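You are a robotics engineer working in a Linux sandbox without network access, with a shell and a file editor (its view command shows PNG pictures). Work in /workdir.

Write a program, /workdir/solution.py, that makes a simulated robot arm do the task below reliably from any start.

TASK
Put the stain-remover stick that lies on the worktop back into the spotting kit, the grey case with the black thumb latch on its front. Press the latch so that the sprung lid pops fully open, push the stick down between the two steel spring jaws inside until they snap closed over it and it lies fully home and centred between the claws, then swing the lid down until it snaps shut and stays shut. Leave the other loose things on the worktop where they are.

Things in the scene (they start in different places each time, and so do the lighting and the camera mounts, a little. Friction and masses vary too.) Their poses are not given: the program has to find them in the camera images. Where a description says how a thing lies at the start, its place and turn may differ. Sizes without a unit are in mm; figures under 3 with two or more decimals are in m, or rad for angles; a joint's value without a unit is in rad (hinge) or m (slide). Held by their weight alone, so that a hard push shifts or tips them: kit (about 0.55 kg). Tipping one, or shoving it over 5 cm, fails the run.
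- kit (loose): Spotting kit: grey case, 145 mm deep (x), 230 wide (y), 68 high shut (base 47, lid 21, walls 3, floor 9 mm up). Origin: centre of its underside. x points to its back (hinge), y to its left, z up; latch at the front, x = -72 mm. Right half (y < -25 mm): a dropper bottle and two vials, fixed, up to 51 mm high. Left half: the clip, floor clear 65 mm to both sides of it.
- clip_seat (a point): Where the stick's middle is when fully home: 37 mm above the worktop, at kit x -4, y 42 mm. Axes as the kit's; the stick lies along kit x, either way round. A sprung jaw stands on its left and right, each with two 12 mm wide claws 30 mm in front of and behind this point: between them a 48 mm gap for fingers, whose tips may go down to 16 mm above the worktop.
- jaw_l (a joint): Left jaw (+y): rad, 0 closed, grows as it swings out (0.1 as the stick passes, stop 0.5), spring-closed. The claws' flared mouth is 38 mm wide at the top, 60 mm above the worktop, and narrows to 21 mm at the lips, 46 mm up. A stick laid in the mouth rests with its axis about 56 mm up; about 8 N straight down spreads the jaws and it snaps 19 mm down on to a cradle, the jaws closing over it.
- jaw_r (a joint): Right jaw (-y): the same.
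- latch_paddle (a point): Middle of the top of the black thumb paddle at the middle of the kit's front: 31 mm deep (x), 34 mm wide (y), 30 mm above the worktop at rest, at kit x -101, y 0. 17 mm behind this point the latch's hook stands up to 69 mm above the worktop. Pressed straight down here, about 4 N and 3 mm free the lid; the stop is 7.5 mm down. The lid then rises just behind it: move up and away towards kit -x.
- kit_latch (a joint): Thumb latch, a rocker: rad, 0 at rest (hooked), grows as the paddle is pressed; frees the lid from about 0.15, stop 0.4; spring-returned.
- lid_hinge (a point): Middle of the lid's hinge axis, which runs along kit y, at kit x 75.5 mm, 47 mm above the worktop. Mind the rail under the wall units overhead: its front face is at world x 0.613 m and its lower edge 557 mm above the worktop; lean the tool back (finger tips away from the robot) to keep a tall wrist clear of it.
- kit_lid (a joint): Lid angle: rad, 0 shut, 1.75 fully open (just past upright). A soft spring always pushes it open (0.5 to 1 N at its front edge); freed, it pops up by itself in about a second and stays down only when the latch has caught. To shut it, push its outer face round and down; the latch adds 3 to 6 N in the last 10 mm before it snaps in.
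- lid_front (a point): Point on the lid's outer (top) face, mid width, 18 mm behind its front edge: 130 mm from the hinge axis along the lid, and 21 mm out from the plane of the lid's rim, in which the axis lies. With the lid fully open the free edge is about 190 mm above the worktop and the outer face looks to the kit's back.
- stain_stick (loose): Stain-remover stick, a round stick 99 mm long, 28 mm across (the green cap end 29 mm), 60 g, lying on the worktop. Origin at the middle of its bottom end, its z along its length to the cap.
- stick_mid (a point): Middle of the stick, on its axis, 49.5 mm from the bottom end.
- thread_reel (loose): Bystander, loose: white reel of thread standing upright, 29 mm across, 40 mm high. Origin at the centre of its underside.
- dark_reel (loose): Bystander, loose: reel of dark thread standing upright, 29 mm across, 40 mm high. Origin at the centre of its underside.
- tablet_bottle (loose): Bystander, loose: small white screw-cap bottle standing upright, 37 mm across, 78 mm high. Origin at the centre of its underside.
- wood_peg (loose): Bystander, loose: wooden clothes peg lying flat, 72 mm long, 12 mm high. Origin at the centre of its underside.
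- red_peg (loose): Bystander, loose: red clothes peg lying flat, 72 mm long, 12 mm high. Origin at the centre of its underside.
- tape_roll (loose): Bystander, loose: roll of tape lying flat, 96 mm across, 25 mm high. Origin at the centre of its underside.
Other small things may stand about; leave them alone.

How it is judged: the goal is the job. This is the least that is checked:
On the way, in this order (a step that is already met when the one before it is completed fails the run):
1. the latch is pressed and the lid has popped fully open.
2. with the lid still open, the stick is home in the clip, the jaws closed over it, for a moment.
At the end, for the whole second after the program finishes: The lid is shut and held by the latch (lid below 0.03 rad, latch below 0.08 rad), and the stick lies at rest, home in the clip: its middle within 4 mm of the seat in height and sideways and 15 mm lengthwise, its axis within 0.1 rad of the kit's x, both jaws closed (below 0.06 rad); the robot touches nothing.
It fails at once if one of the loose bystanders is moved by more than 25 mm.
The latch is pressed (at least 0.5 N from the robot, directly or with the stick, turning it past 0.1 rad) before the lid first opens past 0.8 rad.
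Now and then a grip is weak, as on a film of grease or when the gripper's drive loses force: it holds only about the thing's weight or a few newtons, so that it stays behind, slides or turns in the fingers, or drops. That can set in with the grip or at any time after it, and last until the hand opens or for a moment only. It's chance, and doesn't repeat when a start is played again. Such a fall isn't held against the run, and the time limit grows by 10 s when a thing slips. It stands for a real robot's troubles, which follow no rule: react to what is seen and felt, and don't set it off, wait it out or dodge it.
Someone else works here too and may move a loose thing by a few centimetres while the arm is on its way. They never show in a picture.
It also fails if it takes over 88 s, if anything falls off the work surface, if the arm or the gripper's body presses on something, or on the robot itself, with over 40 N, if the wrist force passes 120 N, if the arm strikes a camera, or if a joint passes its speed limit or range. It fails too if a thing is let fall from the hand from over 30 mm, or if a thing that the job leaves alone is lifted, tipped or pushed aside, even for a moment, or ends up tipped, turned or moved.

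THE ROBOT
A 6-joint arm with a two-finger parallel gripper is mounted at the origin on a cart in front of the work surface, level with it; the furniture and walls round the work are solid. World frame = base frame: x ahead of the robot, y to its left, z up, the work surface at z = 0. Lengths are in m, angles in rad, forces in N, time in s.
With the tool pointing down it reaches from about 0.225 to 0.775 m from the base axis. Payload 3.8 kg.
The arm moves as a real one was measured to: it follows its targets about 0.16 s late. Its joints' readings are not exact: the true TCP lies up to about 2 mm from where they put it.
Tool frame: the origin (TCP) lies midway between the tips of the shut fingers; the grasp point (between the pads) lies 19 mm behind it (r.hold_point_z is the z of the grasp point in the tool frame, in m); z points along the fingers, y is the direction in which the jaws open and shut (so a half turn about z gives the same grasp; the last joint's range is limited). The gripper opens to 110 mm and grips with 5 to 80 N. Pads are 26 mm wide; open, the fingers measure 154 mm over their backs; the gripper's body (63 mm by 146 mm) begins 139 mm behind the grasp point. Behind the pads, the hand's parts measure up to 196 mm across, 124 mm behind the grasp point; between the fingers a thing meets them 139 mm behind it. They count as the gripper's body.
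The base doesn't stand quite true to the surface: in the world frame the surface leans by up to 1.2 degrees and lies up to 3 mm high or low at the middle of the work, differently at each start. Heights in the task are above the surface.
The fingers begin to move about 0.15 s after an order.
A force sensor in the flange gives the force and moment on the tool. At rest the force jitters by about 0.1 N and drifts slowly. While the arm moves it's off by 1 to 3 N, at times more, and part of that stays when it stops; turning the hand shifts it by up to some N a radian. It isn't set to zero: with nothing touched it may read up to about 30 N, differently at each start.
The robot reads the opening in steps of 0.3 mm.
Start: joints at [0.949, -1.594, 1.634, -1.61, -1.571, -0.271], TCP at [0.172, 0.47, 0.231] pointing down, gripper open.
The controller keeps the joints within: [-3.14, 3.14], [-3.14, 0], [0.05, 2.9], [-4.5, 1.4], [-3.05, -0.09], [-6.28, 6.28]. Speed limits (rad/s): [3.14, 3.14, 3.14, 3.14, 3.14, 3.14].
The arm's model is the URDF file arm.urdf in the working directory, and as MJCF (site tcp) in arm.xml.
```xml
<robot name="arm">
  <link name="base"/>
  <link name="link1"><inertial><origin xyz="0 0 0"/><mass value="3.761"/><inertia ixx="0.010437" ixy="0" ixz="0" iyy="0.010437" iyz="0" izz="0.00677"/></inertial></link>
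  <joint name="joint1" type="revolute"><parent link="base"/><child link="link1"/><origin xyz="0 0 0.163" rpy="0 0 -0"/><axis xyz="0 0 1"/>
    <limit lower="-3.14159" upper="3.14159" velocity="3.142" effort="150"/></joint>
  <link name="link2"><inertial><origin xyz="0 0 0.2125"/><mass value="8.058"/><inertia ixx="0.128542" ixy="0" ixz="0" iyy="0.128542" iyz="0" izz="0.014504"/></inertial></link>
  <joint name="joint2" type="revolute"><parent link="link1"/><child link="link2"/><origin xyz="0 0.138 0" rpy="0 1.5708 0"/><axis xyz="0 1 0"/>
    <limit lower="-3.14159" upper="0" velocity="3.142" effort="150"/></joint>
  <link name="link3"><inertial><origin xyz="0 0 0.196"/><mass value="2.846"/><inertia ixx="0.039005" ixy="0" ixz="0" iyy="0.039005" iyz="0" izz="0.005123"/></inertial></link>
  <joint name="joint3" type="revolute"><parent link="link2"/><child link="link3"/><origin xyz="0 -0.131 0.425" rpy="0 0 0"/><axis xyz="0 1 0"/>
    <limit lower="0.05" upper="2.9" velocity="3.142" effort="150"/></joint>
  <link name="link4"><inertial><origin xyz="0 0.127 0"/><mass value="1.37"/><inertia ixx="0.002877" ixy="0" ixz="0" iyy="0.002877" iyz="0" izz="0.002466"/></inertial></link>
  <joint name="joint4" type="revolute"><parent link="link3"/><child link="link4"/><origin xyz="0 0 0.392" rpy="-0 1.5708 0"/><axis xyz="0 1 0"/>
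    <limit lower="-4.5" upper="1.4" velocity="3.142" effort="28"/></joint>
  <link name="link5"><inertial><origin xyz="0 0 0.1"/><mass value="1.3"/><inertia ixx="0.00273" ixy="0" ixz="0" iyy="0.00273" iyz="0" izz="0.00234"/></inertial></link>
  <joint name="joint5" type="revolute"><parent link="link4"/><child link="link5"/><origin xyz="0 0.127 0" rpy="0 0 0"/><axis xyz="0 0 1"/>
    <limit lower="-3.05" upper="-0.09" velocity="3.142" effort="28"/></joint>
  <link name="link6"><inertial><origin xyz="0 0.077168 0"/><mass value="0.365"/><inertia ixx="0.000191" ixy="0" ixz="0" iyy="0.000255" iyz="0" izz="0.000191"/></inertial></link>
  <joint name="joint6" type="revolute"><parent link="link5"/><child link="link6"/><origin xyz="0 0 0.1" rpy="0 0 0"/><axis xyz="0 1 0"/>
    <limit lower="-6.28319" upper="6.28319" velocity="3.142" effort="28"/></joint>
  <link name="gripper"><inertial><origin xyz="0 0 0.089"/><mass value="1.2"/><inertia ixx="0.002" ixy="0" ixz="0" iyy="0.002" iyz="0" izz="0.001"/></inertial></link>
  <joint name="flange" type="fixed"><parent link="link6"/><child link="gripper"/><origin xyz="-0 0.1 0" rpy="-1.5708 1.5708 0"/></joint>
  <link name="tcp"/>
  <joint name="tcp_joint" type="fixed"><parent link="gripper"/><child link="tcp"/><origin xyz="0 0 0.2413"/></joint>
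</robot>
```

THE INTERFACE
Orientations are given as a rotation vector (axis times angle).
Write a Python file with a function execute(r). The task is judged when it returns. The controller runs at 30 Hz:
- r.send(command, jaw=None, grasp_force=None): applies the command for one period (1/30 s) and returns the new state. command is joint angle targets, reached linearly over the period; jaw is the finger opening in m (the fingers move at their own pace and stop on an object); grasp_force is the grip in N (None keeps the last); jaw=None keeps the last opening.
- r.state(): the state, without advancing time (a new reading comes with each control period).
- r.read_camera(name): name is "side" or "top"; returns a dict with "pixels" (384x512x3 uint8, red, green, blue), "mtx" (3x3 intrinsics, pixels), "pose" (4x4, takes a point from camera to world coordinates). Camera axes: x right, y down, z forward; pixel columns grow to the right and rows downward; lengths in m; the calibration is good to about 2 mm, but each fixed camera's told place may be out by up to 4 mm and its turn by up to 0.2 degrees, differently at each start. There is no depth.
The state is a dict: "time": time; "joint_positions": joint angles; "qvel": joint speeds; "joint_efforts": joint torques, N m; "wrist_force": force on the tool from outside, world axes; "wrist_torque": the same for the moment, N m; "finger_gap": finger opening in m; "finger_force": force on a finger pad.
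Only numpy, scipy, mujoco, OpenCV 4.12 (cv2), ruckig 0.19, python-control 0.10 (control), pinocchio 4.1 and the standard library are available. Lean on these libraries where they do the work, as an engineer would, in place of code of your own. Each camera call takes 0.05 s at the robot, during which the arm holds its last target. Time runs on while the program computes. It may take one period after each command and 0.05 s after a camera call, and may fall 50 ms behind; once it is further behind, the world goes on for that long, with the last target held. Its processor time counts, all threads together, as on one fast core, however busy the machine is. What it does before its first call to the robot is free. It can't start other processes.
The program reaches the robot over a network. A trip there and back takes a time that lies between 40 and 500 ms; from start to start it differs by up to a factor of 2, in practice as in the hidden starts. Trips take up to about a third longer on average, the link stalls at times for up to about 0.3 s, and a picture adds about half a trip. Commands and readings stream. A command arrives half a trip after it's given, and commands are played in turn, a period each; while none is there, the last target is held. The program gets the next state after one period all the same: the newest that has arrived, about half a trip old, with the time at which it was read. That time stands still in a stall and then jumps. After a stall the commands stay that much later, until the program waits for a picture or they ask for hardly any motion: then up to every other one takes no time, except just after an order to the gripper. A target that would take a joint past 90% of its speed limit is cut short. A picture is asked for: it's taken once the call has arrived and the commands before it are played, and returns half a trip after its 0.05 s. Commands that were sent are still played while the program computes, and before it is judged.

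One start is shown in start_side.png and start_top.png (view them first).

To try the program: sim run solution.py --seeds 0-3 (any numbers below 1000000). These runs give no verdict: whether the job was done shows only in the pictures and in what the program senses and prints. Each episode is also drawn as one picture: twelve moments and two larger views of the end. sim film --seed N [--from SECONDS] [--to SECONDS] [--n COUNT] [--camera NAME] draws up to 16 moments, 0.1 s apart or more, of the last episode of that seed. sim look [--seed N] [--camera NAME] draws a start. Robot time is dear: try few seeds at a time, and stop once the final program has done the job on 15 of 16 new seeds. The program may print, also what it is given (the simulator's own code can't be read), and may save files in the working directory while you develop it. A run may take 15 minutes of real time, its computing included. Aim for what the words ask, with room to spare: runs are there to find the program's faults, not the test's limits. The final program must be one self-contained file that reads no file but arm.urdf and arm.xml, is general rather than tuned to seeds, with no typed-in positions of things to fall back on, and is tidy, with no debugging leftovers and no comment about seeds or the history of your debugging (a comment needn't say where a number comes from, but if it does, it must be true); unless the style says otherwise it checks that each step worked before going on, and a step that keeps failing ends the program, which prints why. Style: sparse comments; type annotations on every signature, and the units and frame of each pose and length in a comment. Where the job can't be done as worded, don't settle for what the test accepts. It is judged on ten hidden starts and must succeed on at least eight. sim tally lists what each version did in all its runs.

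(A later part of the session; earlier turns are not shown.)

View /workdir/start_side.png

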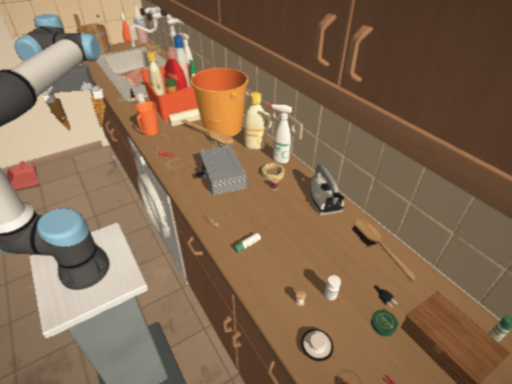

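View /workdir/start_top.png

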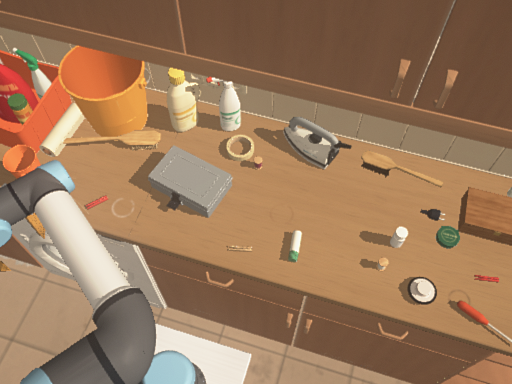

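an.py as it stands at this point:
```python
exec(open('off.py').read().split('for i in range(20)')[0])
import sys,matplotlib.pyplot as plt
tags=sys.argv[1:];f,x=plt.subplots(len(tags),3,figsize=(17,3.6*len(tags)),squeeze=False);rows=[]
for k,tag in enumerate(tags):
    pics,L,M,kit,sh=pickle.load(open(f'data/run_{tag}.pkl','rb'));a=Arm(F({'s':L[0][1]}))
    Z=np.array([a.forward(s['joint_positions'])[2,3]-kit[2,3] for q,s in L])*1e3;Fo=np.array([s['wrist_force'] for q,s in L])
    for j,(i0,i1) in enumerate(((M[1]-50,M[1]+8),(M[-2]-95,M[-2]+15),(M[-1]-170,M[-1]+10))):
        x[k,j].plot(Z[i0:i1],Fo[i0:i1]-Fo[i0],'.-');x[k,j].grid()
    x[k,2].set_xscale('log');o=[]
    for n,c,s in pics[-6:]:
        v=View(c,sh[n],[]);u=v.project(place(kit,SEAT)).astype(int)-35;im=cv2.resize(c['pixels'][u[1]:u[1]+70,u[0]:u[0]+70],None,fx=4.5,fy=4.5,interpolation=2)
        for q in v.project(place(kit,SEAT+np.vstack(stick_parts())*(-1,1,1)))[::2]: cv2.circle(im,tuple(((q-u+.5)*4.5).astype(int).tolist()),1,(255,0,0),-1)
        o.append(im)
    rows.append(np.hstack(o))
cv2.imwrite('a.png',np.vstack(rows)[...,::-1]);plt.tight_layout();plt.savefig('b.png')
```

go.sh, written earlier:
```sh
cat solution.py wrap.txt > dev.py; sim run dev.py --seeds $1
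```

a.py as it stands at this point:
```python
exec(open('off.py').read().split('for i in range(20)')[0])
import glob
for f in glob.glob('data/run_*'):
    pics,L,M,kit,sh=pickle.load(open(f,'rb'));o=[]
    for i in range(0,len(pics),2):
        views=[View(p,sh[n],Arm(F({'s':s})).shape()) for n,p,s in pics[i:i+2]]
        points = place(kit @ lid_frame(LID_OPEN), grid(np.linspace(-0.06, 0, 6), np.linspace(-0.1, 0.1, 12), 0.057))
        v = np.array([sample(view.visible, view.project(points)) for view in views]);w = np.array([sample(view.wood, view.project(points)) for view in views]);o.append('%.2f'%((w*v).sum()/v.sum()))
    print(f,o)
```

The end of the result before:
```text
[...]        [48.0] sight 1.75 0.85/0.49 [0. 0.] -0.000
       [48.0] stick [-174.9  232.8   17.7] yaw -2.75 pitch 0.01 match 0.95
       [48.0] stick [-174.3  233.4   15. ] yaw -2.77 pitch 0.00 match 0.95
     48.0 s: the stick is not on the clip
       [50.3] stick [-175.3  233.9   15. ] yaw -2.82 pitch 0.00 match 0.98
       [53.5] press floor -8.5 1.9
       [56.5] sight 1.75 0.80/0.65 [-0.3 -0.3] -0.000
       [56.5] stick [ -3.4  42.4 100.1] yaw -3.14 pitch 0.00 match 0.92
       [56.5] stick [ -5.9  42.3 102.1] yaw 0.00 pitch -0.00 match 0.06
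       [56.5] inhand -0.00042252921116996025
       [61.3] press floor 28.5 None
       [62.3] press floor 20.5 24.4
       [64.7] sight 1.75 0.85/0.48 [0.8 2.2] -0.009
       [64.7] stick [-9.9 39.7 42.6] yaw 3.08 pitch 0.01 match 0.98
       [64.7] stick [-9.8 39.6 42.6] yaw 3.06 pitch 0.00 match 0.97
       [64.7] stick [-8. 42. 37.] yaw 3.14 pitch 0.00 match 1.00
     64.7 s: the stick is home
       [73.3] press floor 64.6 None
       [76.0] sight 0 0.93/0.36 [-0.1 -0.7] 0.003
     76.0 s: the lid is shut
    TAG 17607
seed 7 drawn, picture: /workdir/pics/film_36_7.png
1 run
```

```bash
cd /workdir; python -m pyflakes solution.py 2>&1 | head -3; awk 'length>102{print FILENAME":"FNR}' solution.py; sed -n '/^# -* task/,$p' solution.py
```

```bash
cd /workdir; sim run solution.py --seeds 100-105
```

```text
solution.py:551
solution.py:768
# ---------------------------------------------------------------- task

def over_kit(kit: Array, thing: Array) -> bool:
    return box_distance(BASE_BOX, local(kit, thing[None, :3, 3]) * (1, 1, 0)) < 0.002


def room_for_hand(kit: Array, tool: Array, opening: float, inside: bool) -> float:
    """Clearance (m) between the open kit and the hand at an opening (m), in or beside it."""
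    hand = local(kit, place(tool, np.vstack(hand_parts(opening))))
    solids = SOLIDS_FROM_INSIDE if inside else SOLIDS_FROM_OUTSIDE
    return min(box_distance(LID_BOX, local(lid_frame(LID_OPEN), hand)) - 0.005,
               *(box_distance(box, hand) for box in solids))


def plan_grasp(kit: Array, stick: Array) -> tuple[Array, float]:
    """Tool pose and opening (m): upright, wide and central unless the kit is in the way."""
    if stick[:3, 0] @ kit[:3, 0] < 0:
        stick = stick @ pose(angles=np.pi)
    # Openings, and offsets aside and along the stick (stick frame, m).
    spreads = ((0.054, 0), (0.046, 0), (0.038, 0), (0.046, -0.01), (0.046, 0.01))
    options = []
    for (opening, aside), along, roll in product(spreads, (0, -0.022, 0.022),
                                                 (0, -0.15, 0.15, -0.3, 0.3)):
        tool = tool_pose(stick @ pose(axes="X", angles=roll), (along, aside, -GRIP_DEPTH))
        room = min(room_for_hand(kit, tool, opening, over_kit(kit, stick)), 0.006)
        merit = room + 0.4 * (opening / 2 - abs(aside)) - 0.01 * abs(roll) - 0.25 * abs(along)
        options.append((merit, tool, opening))
    return max(options, key=lambda option: option[0])[1:]


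def lid_push(kit: Array, angle: float, lean: float) -> Array:
    """Tool pose that holds the lid at an angle (rad) without sliding on it. The lid's edge first
    rests against the flat side of the fingers; once that side lies flush, the tips take over."""
    overlap = 0.022  # m, from the lid's edge to the tips
    edge = np.array([LID_BOX[0][0], 0, LID_TOP])  # kit frame, m
    slope = min(angle, np.pi / 2 - lean)
    tip_corner = place(lid_frame(angle), edge) + overlap * np.array([np.cos(slope), 0, -np.sin(slope)])
    tip = tip_corner + FINGER_HALF_WIDTH * np.array([np.cos(lean), 0, np.sin(lean)])
    return tool_pose(kit, tip, lean)


def plan_lid_swing(kit: Array) -> tuple[list[Array], list[Array]]:
    """Waypoints over the open lid and the path that swings it nearly shut, with the least lean
    that keeps the wrist 25 mm from the rail."""
    angles = np.interp(minimum_jerk(np.linspace(0, 1, 90)), (0, 1), (LID_OPEN + 0.13, 0.12))
    for lean in np.arange(0.35, 1.0, 0.05):
        swing = [lid_push(kit, a, np.interp(a, (0.1, 1.2), (0.2, lean))) for a in angles]
        behind = local(kit, swing[0][:3, 3])[0]
        over = 0.21 + FINGER_HALF_WIDTH * np.sin(lean)  # kit frame, m
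        approach = [tool_pose(kit, (x, 0, over), lean) for x in (0.02, behind)] + swing[:1]
        if min(map(rail_clearance, approach + swing)) > 0.025:
            return approach, swing
    raise StepFailed("there is no room under the rail to get behind the lid")


class Job:
    def __init__(self, robot: Any) -> None:
        self.arm = Arm(robot)
        self.shifts = {"top": np.zeros(3), "side": np.zeros(3)}  # of the cameras; world frame, m
        self.kit = np.eye(4)

    def run(self) -> None:
        stick = self.find_stick(self.locate_kit(), 0)
        self.open_lid()
        self.stow(stick)
        self.shut_lid()

    def note(self, text: str) -> None:
        print(f"{self.arm.state['time']:5.1f} s: {text}")

    def height(self, z: float) -> float:
        """World height (m) of a level z (m) above the worktop at the kit."""
        return float(self.kit[2, 3] + z)

    def look(self) -> list[View]:
        self.arm.settle()
        pictures = {name: self.arm.robot.read_camera(name) for name in self.shifts}
        robot = self.arm.shape()
        return [View(pictures[name], shift, robot) for name, shift in self.shifts.items()]

    def travel(self, goal: Array) -> None:
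        """Go up, round the front of the open lid, and down to a tool pose."""
        ends = [at_height(tool, self.height(TRAVEL_Z)) for tool in (self.arm.target(), goal)]
        lane = []
        if displacement(*ends, 0) > 0.05:
            for tool in ends:
                behind = local(self.kit, tool[:3, 3])[0] - LANE_X
                if behind > 0.02:
                    lane.append(pose(-behind * self.kit[:3, 0]) @ tool)
        self.arm.move(ends[0], *lane, ends[1], goal)

    def stand_aside(self, y: float) -> list[View]:
        """Look with the arm out of the cameras' way to everything right of world y (m)."""
        self.travel(tool_pose(pose(), (0.38, max(y + 0.13, 0.0), self.height(TRAVEL_Z))))
        return self.look()

    def locate_kit(self) -> list[View]:
        """Find the shut kit, feel the height of its lid and make the cameras agree on its place.
        Returns the first pictures with that correction."""
        views = self.look()
        places = grid(np.arange(*SEARCH_X, 0.01), np.arange(*SEARCH_Y, 0.01), 0)
        rough = search_kit(views, 0, places, np.arange(-1.5, 1.5, 0.08))
        first = self.kit = fit_kit(views, rough, 0, free_height=True)
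        self.align_cameras(views, first, first[2, 3] / 2)
        if kit_support(views, self.kit, 0) < 0.55:
            raise StepFailed("the shut kit is not to be seen")
        self.arm.fingers(0.0, wait=False)
        self.arm.move(self.latch_pose((-0.04, SEAT[1], LID_TOP + 0.06)),
                      self.latch_pose((*SEAT[:2], LID_TOP + 0.014)))
        top = self.arm.press(self.height(LID_TOP - 0.016), self.arm.tare() + 4)
        if top is None:
            raise StepFailed("the lid was not felt where it was seen")
        self.arm.move(self.latch_pose((*SEAT[:2], TRAVEL_Z)), self.latch_pose((-0.125, 0, TRAVEL_Z)))
        self.align_cameras(views, first, top - LID_TOP)
        return views

    def align_cameras(self, views: list[View], kit: Array, z: float) -> None:
        """Place the shut kit, known to stand at world height z (m), midway between where the two
        cameras see it, and shift both cameras to see it there."""
        fits = [fit_kit([view], at_height(kit, z), 0) for view in views]
        self.kit = pose(np.mean(fits, axis=0)[:3, 3], "Z", yaw_of(np.mean(fits, axis=0)))
        for shift, view, fit in zip(self.shifts.values(), views, fits):
            change = self.kit[:3, 3] - fit[:3, 3]
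            shift += change
            view.camera[:3, 3] += change

    def sight_kit(self, views: list[View], lid: float) -> tuple[float, Array]:
        """Support for the kit with its lid at this angle (rad), and its pose."""
        steps = np.arange(-0.07, 0.071, 0.01)
        rough = search_kit(views, lid, self.kit[:3, 3] + grid(steps, steps, 0),
                           yaw_of(self.kit) + np.arange(-0.48, 0.49, 0.08))
        fits = [fit_kit(views, guess, lid) for guess in (self.kit, rough)]
        return max(((kit_support(views, fit, lid), fit) for fit in fits), key=lambda pair: pair[0])

    def track_kit(self, views: list[View], lid: float) -> bool:
        """Whether the kit is seen with its lid at this angle (rad); follows it if it has moved."""
        support, kit = self.sight_kit(views, lid)
        if support < 0.45 or lid_is_up(views, kit) != (lid > 0):
            return False
        moved = displacement(kit, self.kit, 0.1)
        if moved > 0.004:
            self.note(f"the kit has moved by {moved * 1000:.0f} mm")
        self.kit = kit
        return True

    def find_stick(self, views: list[View], lid: float) -> Array | None:
        """The stick's pose, whether it lies on the worktop or in the kit."""
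        heights = self.height(STICK_RADIUS) + np.arange(0, 0.07, 0.011)
        rough = search_stick(views, heights, (-0.5, -0.25, 0, 0.25, 0.5))
        if rough is None:
            return None
        stick, match = fit_stick(views, rough, (0.01, 0.01, 0.01, 0.2, 0.2))
        level = pose(stick[:3, 3], "Z", yaw_of(stick))
        if not over_kit(self.kit, stick):
            views = [view.worktop_only(self.kit, lid) for view in views]
            level = at_height(level, self.height(STICK_RADIUS))
            stick, match = fit_stick(views, level, (0.01, 0.01, 0.001, 0.2, 0))
        elif abs(stick[2, 0]) < 0.14:
            stick, match = fit_stick(views, level, (0.01, 0.01, 0.01, 0.2, 0))
        return stick if match > 0.4 else None

    def latch_pose(self, tip: ArrayLike) -> Array:
        """Tool pose (tip in the kit frame, m) that keeps the shut fingers clear of hook and lid."""
        return tool_pose(self.kit, tip, lean=0.6, spin=np.pi / 2)

    def open_lid(self) -> None:
        self.track_kit(self.look(), 0)
        # Each try: offset along kit x (m), depth (m) and greatest force (N).
        for offset, depth, force in ((0, 0.008, 5.5), (0, 0.012, 7.5), (0.005, 0.012, 8.0),
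                                     (-0.005, 0.013, 7.5)):
            spot = PADDLE + (offset, 0, 0)
            self.arm.move(self.latch_pose((spot[0] - 0.022, 0, TRAVEL_Z)),
                          self.latch_pose(spot + (0, 0, 0.006)))
            self.arm.press(self.height(spot[2] - depth), self.arm.tare() + force)
            self.arm.hold(0.2)
            self.arm.move(self.latch_pose(spot + (-0.003, 0, 0.015)),
                          self.latch_pose((spot[0] - 0.035, 0, TRAVEL_Z)))
            self.arm.hold(0.2)
            views = self.look()
            if self.track_kit(views, LID_OPEN):
                self.note("the lid is open")
                return
            self.note("the lid did not open")
            self.track_kit(views, 0)
        raise StepFailed("the lid does not open when the latch is pressed")

    def holding(self) -> bool:
        return 0.018 < self.arm.state["finger_gap"] < 0.033

    def hover_over(self, stick: Array, just_seen: bool) -> Array | None:
        """Bring the open hand over the stick, following it if it moves. Returns the grasp pose,
        or None if the stick has to be looked for from further away."""
        freedom = (0.01, 0.01, 0, 0.2, 0)
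        for _ in range(3):
            grasp, opening = plan_grasp(self.kit, stick)
            self.arm.fingers(opening, wait=False)
            self.travel(slid_to(grasp, self.height(TRAVEL_Z), grasp[:3, 2]))
            if over_kit(self.kit, stick):
                return grasp
            views = [view.worktop_only(self.kit, LID_OPEN) for view in self.look()]
            seen, match = fit_stick(views, stick, freedom)
            if match > 0.5 and displacement(seen, stick, 0.03) < 0.006:
                return grasp
            if max(stick_in_sight(view, stick) for view in views) < 0.6:
                return grasp if just_seen else None
            rough = search_stick(views, stick[2, 3], 0)
            if rough is None:
                break
            stick, match = fit_stick(views, rough, freedom)
            if match < 0.5:
                break
            self.note("the stick has moved")
        return None

    def pick(self, grasp: Array) -> bool:
        """Feel for what the stick lies on, and grip the stick just above that."""
        opening = self.arm.state["finger_gap"]
        level = grasp[2, 3]
        start = level + 0.011 + 0.025 * abs(grasp[2, 1])
        inside = over_kit(self.kit, grasp)
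        if inside or room_for_hand(self.kit, grasp, opening, inside) < 0.008:
            start = max(start, self.height(0.072))
        self.arm.move(slid_to(grasp, start, grasp[:3, 2]), acceleration=0.6)
        floor = self.arm.press(level - (0.004 if inside else 0.012),
                               self.arm.tare() + 4, speed=0.011, way=grasp[:3, 2])
        if floor is not None:
            self.arm.move(at_height(self.arm.target(), floor + STICK_RADIUS - GRIP_DEPTH))
            if floor > level + 0.016:
                self.note("the fingers met something above the stick")
                return False
        for _ in range(2):
            self.arm.fingers(0.0)
            if self.holding() and self.arm.state["finger_force"] > 0.5 * GRIP_FORCE:
                return True
            self.note("no firm grip on the stick")
            self.arm.fingers(opening)
        return False

    def offset_in_hand(self, views: list[View]) -> float | None:
        """How far (m) the stick's middle lies along tool x; None if it is too askew to clip in."""
        held = self.arm.measured() @ pose((0, 0, -GRIP_DEPTH), "X", np.pi)
        stick, match = max((fit_stick(views, held @ pose(angles=turn), (0.02, 0, 0.01, 0, 0.4))
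                            for turn in (0, np.pi)), key=lambda pair: pair[1])
        offset = float(local(held, stick[:3, 3])[0])
        return offset if match > 0.3 and abs(offset) < 0.013 and abs(stick[2, 0]) < 0.3 else None

    def put_down(self, grasp: Array) -> None:
        """Lay the stick where an earlier grasp took it from."""
        self.travel(at_height(grasp, grasp[2, 3] + 0.045))
        self.arm.press(grasp[2, 3] + 0.004, self.arm.tare() + 8, speed=0.018)
        self.arm.fingers(0.046)

    def push_to_cradle(self, home: float) -> bool:
        """Push through the jaws; true if the cradle is felt with the TCP at world height `home` (m)."""
        rest = self.arm.tare()
        stop = self.arm.press(home + 0.003, rest + 22, speed=0.012)
        if stop is None:
            stop = self.arm.press(home - 0.005, rest + 14, speed=0.007)
        return stop is not None and abs(stop - home) < 0.004

    def clip_in(self, first_grasp: Array) -> bool:
        """Carry the gripped stick to the clip, push it in and let go; true if it felt home."""
        self.travel(tool_pose(self.kit, (*SEAT[:2], TRAVEL_Z - 0.01)))
        views = self.look()
        if not self.holding():
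            self.note("the stick slipped from the fingers")
            return False
        self.track_kit(views, LID_OPEN)
        offset = self.offset_in_hand(views)
        if offset is None:
            self.note("the stick is askew in the fingers")
            self.put_down(first_grasp)
            return False
        # Share the offset between the stick in its seat and the fingers between the claws.
        x = SEAT[0] + np.clip(offset / 2, -0.004, 0.004)
        self.arm.move(*(tool_pose(self.kit, (x, SEAT[1], z)) for z in (TRAVEL_Z - 0.01, 0.066)))
        felt_home = self.holding() and self.push_to_cradle(self.height(SEAT[2] - GRIP_DEPTH))
        self.arm.fingers(0.044)
        return felt_home

    def push_home(self, stick: Array) -> bool:
        """Press the stick into the clip with shut fingers, nearer its high end if it slopes."""
        uphill = np.sign(round(stick[2, 0], 2) * (stick[:3, 0] @ self.kit[:3, 0]))
        self.arm.fingers(0.0, wait=False)
        self.travel(tool_pose(self.kit, (SEAT[0] + 0.01 * uphill, SEAT[1], 0.078), spin=np.pi / 2))
        return self.push_to_cradle(self.height(SEAT[2] + STICK_RADIUS - TIP_GIVE))

    def survey(self) -> tuple[list[View], Array]:
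        """Step aside, check on the open kit and return the pictures and the stick's pose."""
        for y in (self.kit[1, 3] + 0.1, 0.38):
            views = self.stand_aside(y)
            lid_open = self.track_kit(views, LID_OPEN)
            stick = self.find_stick(views, LID_OPEN)
            if lid_open and stick is not None and min(stick_in_sight(v, stick) for v in views) > 0.6:
                break
        if not lid_open:
            raise StepFailed("the kit is no longer seen open")
        if stick is None:
            raise StepFailed("the stick is not to be seen")
        return views, stick

    def lie_in_clip(self, views: list[View], stick: Array) -> tuple[bool, bool]:
        """Whether the stick is down in the clip, and whether it is straight and centred on it."""
        _, aside, rise = local(self.kit, stick[:3, 3]) - SEAT
        if abs(aside) > 0.011 or abs(stick[:3, 0] @ self.kit[:3, 1]) > 0.15:
            return False, False
        # Mostly its lit top shows in the dark case, so the stick looks a few mm too high.
        seated = bool(rise < 0.012 and abs(stick[2, 0]) < 0.1)
        turn = 0 if stick[:3, 0] @ self.kit[:3, 0] > 0 else np.pi
        ideal = self.kit @ pose(SEAT + (0, 0, 0 if seated else MOUTH_RISE), "Z", turn)
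        fitted, _ = fit_stick(views, ideal, (0.02, 0, 0, 0, 0))
        return seated, displacement(fitted, ideal, 0) < (0.015 if rise < 0.017 else 0.011)

    def stow(self, stick: Array | None) -> None:
        """Work on the stick until it is both felt and seen to be home."""
        grasps = []
        centred = False
        for attempt in range(5):
            felt_home = False
            if centred:
                felt_home = self.push_home(stick)
            elif stick is not None:
                grasp = self.hover_over(stick, just_seen=attempt > 0)
                if grasp is not None and self.pick(grasp):
                    grasps.append(self.arm.target())
                    felt_home = self.clip_in(grasps[0])
            top_felt = centred and felt_home
            views, stick = self.survey()
            seated, centred = self.lie_in_clip(views, stick)
            if centred and (top_felt or (seated and felt_home)):
                self.note("the stick is home")
                return
            if seated and not centred:
                raise StepFailed("the stick is clipped in off centre")
            self.note("the stick needs a push" if centred else "the stick is not on the clip")
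        raise StepFailed("the stick does not go home in the clip")

    def shut_lid(self) -> None:
        self.arm.fingers(0.0, wait=False)
        for force in (12.0, 18.0, 24.0):
            approach, swing = plan_lid_swing(self.kit)
            self.arm.move(*approach)
            self.arm.play(swing)
            shut = lid_push(self.kit, 0, 0.2)[2, 3]
            self.arm.press(shut - 0.006, self.arm.tare() + force)
            self.arm.hold(0.2)
            self.arm.move(tool_pose(self.kit, (-0.05, 0, TRAVEL_Z), 0.2),
                          tool_pose(self.kit, (-0.14, 0, TRAVEL_Z), 0.2))
            if self.track_kit(self.stand_aside(self.kit[1, 3] + 0.1), 0):
                self.note("the lid is shut")
                return
            self.note("the lid did not stay shut")
            self.track_kit(self.look(), LID_OPEN)
        raise StepFailed("the latch does not catch the lid")


def execute(r: Any) -> None:
    job = Job(r)
    try:
        job.run()
    except StepFailed as failure:
        job.note(f"stopped: {failure}")
```

```text
seed 100: ran (41.52 s, 0.39 s of it while the program computed)
  peaks (forces smoothed over 0.04 s; joint_speed as a share of its limit): {'wrist_N': 25.05, 'joint_speed': 0.61}
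  printed:
     10.7 s: the lid is open
     28.6 s: the kit has moved by 7 mm
     28.6 s: the stick is home
     39.9 s: the lid is shut
seed 101: ran (43.4 s, 0.39 s of it while the program computed)
  peaks (forces smoothed over 0.04 s; joint_speed as a share of its limit): {'wrist_N': 24.81, 'joint_speed': 0.62}
  printed:
     12.1 s: the lid is open
     30.3 s: the stick is home
     41.7 s: the lid is shut
seed 102: ran (51.73 s, 0.57 s of it while the program computed)
  peaks (forces smoothed over 0.04 s; joint_speed as a share of its limit): {'wrist_N': 25.37, 'joint_speed': 0.61}; upsets: ['stain_stick was moved 26 mm at 11.6 s']
  printed:
     10.2 s: the lid is open
     12.6 s: the stick has moved
     29.4 s: the kit has moved by 6 mm
     29.4 s: the stick needs a push
     38.6 s: the stick is home
     50.1 s: the lid is shut
seed 103: ran (45.5 s, 0.33 s of it while the program computed)
  peaks (forces smoothed over 0.04 s; joint_speed as a share of its limit): {'wrist_N': 20.61, 'joint_speed': 0.62}; upsets: ['stain_stick was moved 18 mm at 2.1 s']
  printed:
     13.1 s: the lid is open
     16.7 s: the stick has moved
     32.2 s: the kit has moved by 11 mm
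     32.2 s: the stick is home
     43.8 s: the lid is shut
seed 104: ran (40.57 s, 0.23 s of it while the program computed)
  peaks (forces smoothed over 0.04 s; joint_speed as a share of its limit): {'wrist_N': 35.35, 'joint_speed': 0.47}
  printed:
     10.4 s: the lid is open
     27.8 s: the stick is home
     38.9 s: the lid is shut
seed 105: ran (41.62 s, 0.34 s of it while the program computed)
  peaks (forces smoothed over 0.04 s; joint_speed as a share of its limit): {'wrist_N': 25.02, 'joint_speed': 0.48}; upsets: ['stain_stick was moved 29 mm at 11.7 s']
  printed:
     10.1 s: the lid is open
     12.6 s: the stick has moved
     28.5 s: the stick is home
     40.0 s: the lid is shut
seed 100 drawn, picture: /workdir/pics/film_42_100.png
seed 101 drawn, picture: /workdir/pics/film_42_101.png
seed 102 drawn, picture: /workdir/pics/film_42_102.png
seed 103 drawn, picture: /workdir/pics/film_42_103.png
seed 104 drawn, picture: /workdir/pics/film_42_104.png
seed 105 drawn, picture: /workdir/pics/film_42_105.png
6 run
```

```bash
cd /workdir; sh go.sh 102-103 | tee r.log; python an.py $(grep TAG r.log | awk '{print $2}')
```

View /workdir/a.png

View /workdir/b.png

```text
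seed 102: ran (51.73 s, 0.58 s of it while the program computed)
  peaks (forces smoothed over 0.04 s; joint_speed as a share of its limit): {'wrist_N': 25.37, 'joint_speed': 0.61}; upsets: ['stain_stick was moved 26 mm at 11.6 s']
  printed:
       [0.0] kit [580.3 100.4  -6.6] -0.14 [-6.4 -8.5  0. ]
       [3.9] press floor 52.0 75.2
       [5.0] kit [576.3  95.8   0.6] -0.14 [ -6.7 -11.3   0. ]
       [5.0] stick [ -73.3 -406.6   28.9] yaw -3.04 pitch 0.01 match 0.91
       [5.0] stick [ -71.  -404.8   18.6] yaw -3.02 pitch 0.00 match 0.90
       [5.4] sight 0 0.95/0.33 [0.  0.1] 0.006
       [8.8] press floor 22.0 23.6
       [10.2] sight 1.75 0.82/0.44 [-0.3  1.2] -0.008
     10.2 s: the lid is open
       [12.6] stick [ -91.4 -398.    18.6] yaw -3.02 pitch 0.00 match 0.85
       [12.6] stick [ -92.  -397.8   18.6] yaw -3.03 pitch 0.00 match 0.85
     12.6 s: the stick has moved
       [13.7] stick [ -92.4 -397.8   18.6] yaw -3.03 pitch 0.00 match 0.87
       [17.8] press floor -4.9 None
       [21.1] sight 1.75 0.75/0.72 [ 1.2 -0.8] 0.011
       [21.1] stick [  1.8  42.7 101.8] yaw 3.13 pitch 0.00 match 0.83
       [21.1] stick [ -5.2  42.8 102.8] yaw -0.01 pitch 0.00 match 0.06
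       [21.1] inhand -0.006601728903543442
       [25.8] press floor 28.5 None
       [27.1] press floor 20.5 22.6
       [29.4] sight 1.75 0.86/0.50 [-0.9 -5.1] -0.009
     29.4 s: the kit has moved by 6 mm
       [29.4] stick [-12.4  37.6  49.8] yaw 3.11 pitch -0.04 match 0.97
       [29.4] stick [-12.4  37.2  49.8] yaw 3.09 pitch 0.00 match 0.96
       [29.4] stick [-14.  42.  56.] yaw 3.14 pitch 0.00 match 0.85
     29.4 s: the stick needs a push
       [35.1] press floor 51.0 None
       [36.0] press floor 43.0 47.3
       [38.6] sight 1.75 0.86/0.50 [-0. -0.] -0.000
       [38.6] stick [-12.6  37.4  50.1] yaw 3.11 pitch -0.04 match 0.97
       [38.6] stick [-12.6  37.1  50.1] yaw 3.09 pitch 0.00 match 0.96
       [38.6] stick [-14.1  42.   56. ] yaw 3.14 pitch 0.00 match 0.85
     38.6 s: the stick is home
       [47.2] press floor 64.6 None
       [50.1] sight 0 0.95/0.37 [ 1.1 -1. ] 0.006
     50.1 s: the lid is shut
    TAG 16044
seed 103: ran (45.69 s, 0.58 s of it while the program computed)
  peaks (forces smoothed over 0.04 s; joint_speed as a share of its limit): {'wrist_N': 21.64, 'joint_speed': 0.62}; upsets: ['stain_stick was moved 18 mm at 2.1 s']
  printed:
       [0.0] kit [ 584.1 -257.1   -3. ] 0.23 [-1.6 -1.3  0. ]
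       [6.8] press floor 52.0 68.2
       [7.9] kit [ 584.  -257.2   -2.8] 0.23 [-1.6 -1.4  0. ]
       [7.9] stick [-33.6 509.4  22.6] yaw -2.88 pitch 0.03 match 0.96
       [7.9] stick [-31.  510.5  16.2] yaw -2.91 pitch 0.00 match 0.95
       [8.4] sight 0 0.98/0.33 [ 0.4 -0.1] -0.004
       [11.7] press floor 22.0 None
       [13.1] sight 1.75 0.83/0.56 [-0.2 -0.7] 0.003
     13.1 s: the lid is open
       [16.8] stick [-36.1 498.7  16.2] yaw -2.88 pitch 0.00 match 0.96
       [16.8] stick [-36.4 497.8  16.2] yaw -2.90 pitch 0.00 match 0.97
     16.8 s: the stick has moved
       [17.7] stick [-36.4 498.   16.2] yaw -2.90 pitch 0.00 match 0.99
       [21.3] press floor -7.3 -0.9
       [24.6] sight 1.75 0.75/0.65 [0.6 0.2] -0.007
       [24.6] stick [-14.9  41.8 112.8] yaw -3.13 pitch 0.01 match 0.97
       [24.6] stick [-14.7  41.8 112.7] yaw 0.01 pitch -0.01 match 0.04
       [24.6] inhand 0.010025443075373239
       [29.1] press floor 28.5 None
       [30.1] press floor 20.5 24.8
       [32.5] sight 1.75 0.83/0.58 [-0.5  7. ] 0.042
     32.5 s: the kit has moved by 11 mm
       [32.5] stick [-5.8 42.9 45.7] yaw -3.09 pitch -0.02 match 0.97
       [32.5] stick [-5.9 41.6 45.8] yaw 3.11 pitch 0.00 match 0.97
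       [32.5] stick [-1.6 42.  37. ] yaw 3.14 pitch 0.00 match 1.00
     32.5 s: the stick is home
       [41.2] press floor 64.6 None
       [44.0] sight 0 0.95/0.37 [0.3 0.6] -0.002
     44.0 s: the lid is shut
    TAG 19193
seed 102 drawn, picture: /workdir/pics/film_44_102.png
seed 103 drawn, picture: /workdir/pics/film_44_103.png
2 run
```

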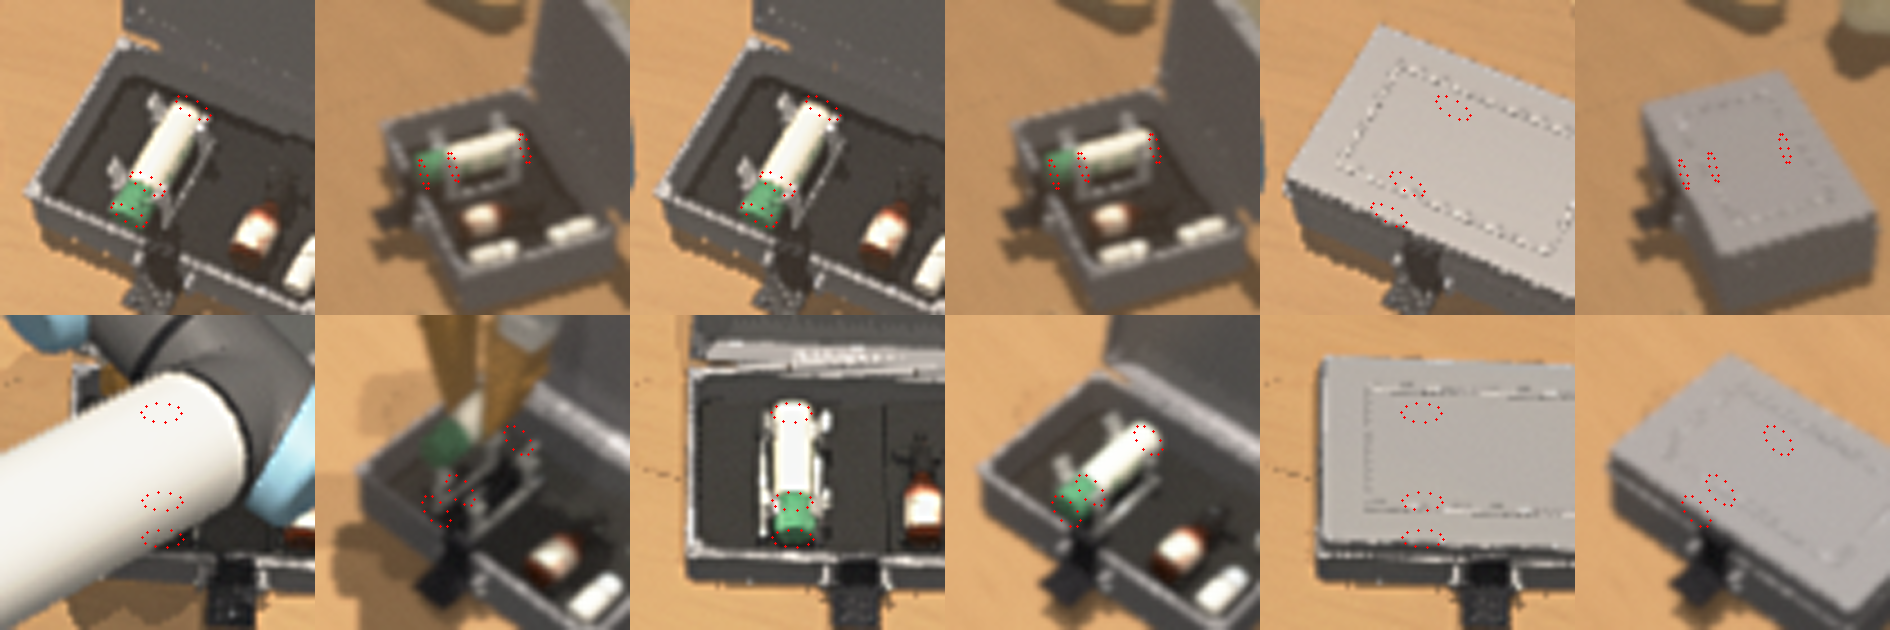

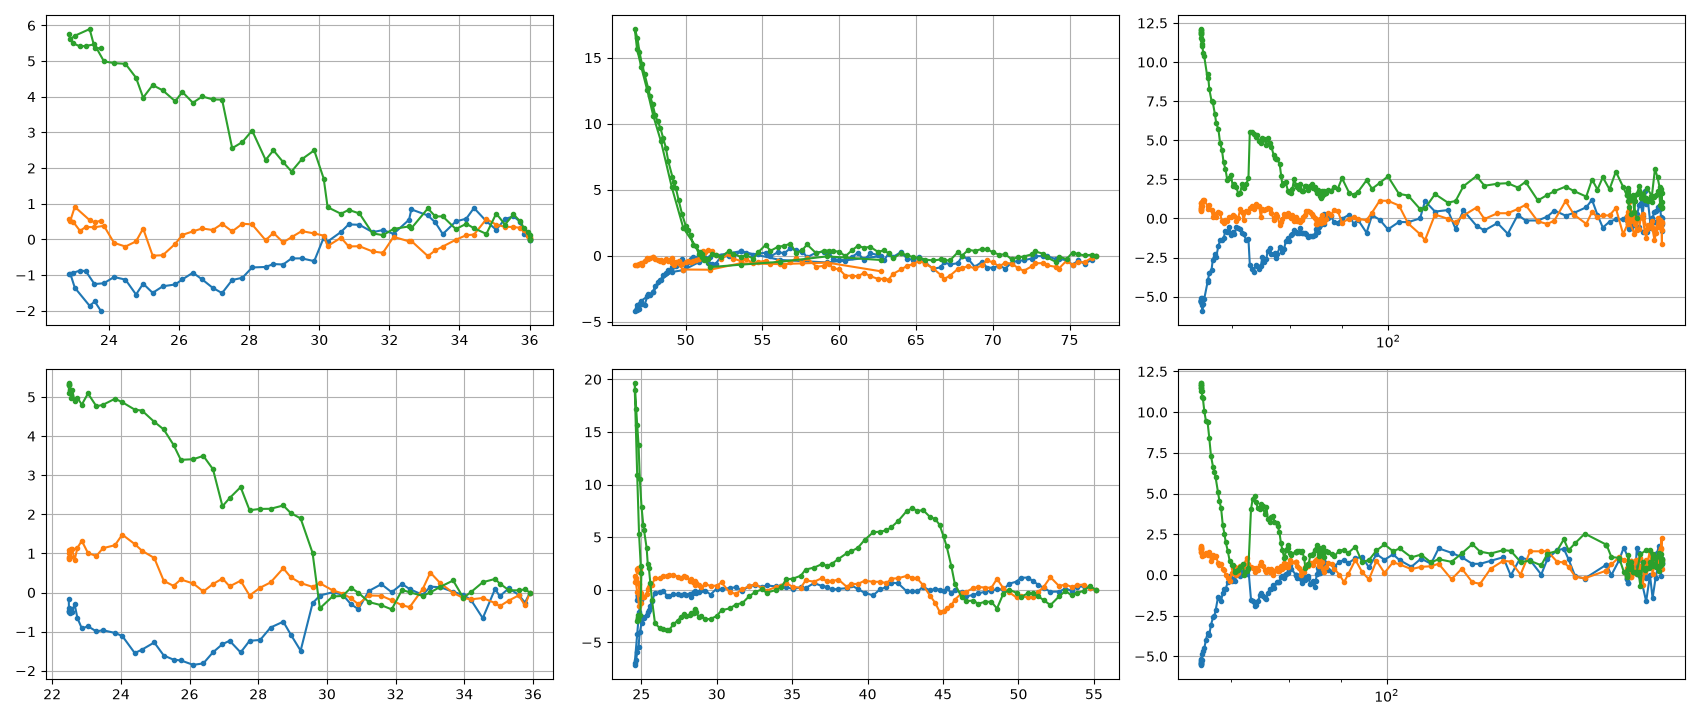

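```bash
cd /workdir; cat > a.py <<'E'
exec(open('off.py').read().split('for i in range(20)')[0])
import glob
for f in sorted(glob.glob('data/run_*')):
    pics,L,M,kit,sh=pickle.load(open(f,'rb'))
    i=max(i for i in range(0,len(pics),2) if .018<pics[i][2]['finger_gap']<.033)
    V=lambda i:[View(p,sh[n],Arm(F({'s':s})).shape()) for n,p,s in pics[i:i+2]]
    j=Job(F({'s':pics[i][2]}));j.kit=kit;k0=j.sight_kit(V(i),1.75)[1];k1=j.sight_kit(V(i+2),1.75)[1]
    held=j.arm.measured()@pose((0,0,-GRIP_DEPTH),'X',np.pi)
    st,m=max((fit_stick(V(i),held@pose(angles=t),(.02,.01,0,0,.4)) for t in(0,np.pi)),key=lambda p:p[1])
    t0=pics[i][2]['time'];T=min((j.arm.forward(s['joint_positions']) for q,s in L if t0<s['time']<pics[i+2][2]['time']),key=lambda T:T[2,3])
    fin=fit_stick(V(i+2),k1@pose(SEAT,'Z',np.pi),(.02,0,0,0,0))[0]
    print(f[9:14],'seen',(local(k0,st[:3,3])-local(k0,held[:3,3]))[:2]*1e3,'%.2f %.2f'%(m,st[2,0]),'actual',(local(k0,fin[:3,3])-local(k0,T[:3,3]))[:2]*1e3)
E
python a.py
```

```text
14500 seen [ 2.3 -0. ] 0.82 -0.00 actual [-1.2 -3.1]
15558 seen [1.5 0.9] 0.72 0.00 actual [-5.6  4.3]
15842 seen [  1.6 -14.1] 0.94 -0.00 actual [0.3 2.4]
16044 seen [7.9 3.5] 0.84 -0.00 actual [-1.6 -5.6]
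16589 seen [3.2 2.7] 0.96 -0.01 actual [ 1.6 -2.3]
17202 seen [ 0.9 -0.2] 0.94 0.01 actual [-2.3  2.7]
17607 seen [0.4 0.2] 0.91 0.00 actual [-3.2  2.5]
18491 seen [1.9 6.3] 0.97 0.02 actual [-1.6  5.2]
18505 seen [ 6.2 -1.7] 1.06 -0.01 actual [ 3.7 -0.9]
18802 seen [8.9 0.7] 1.08 0.02 actual [13.9  0.2]
19193 seen [-1.1  8.2] 0.98 0.01 actual [-4.2  8.1]
19369 seen [ 0.6 -3.5] 1.04 0.07 actual [-0.6 -1. ]
```

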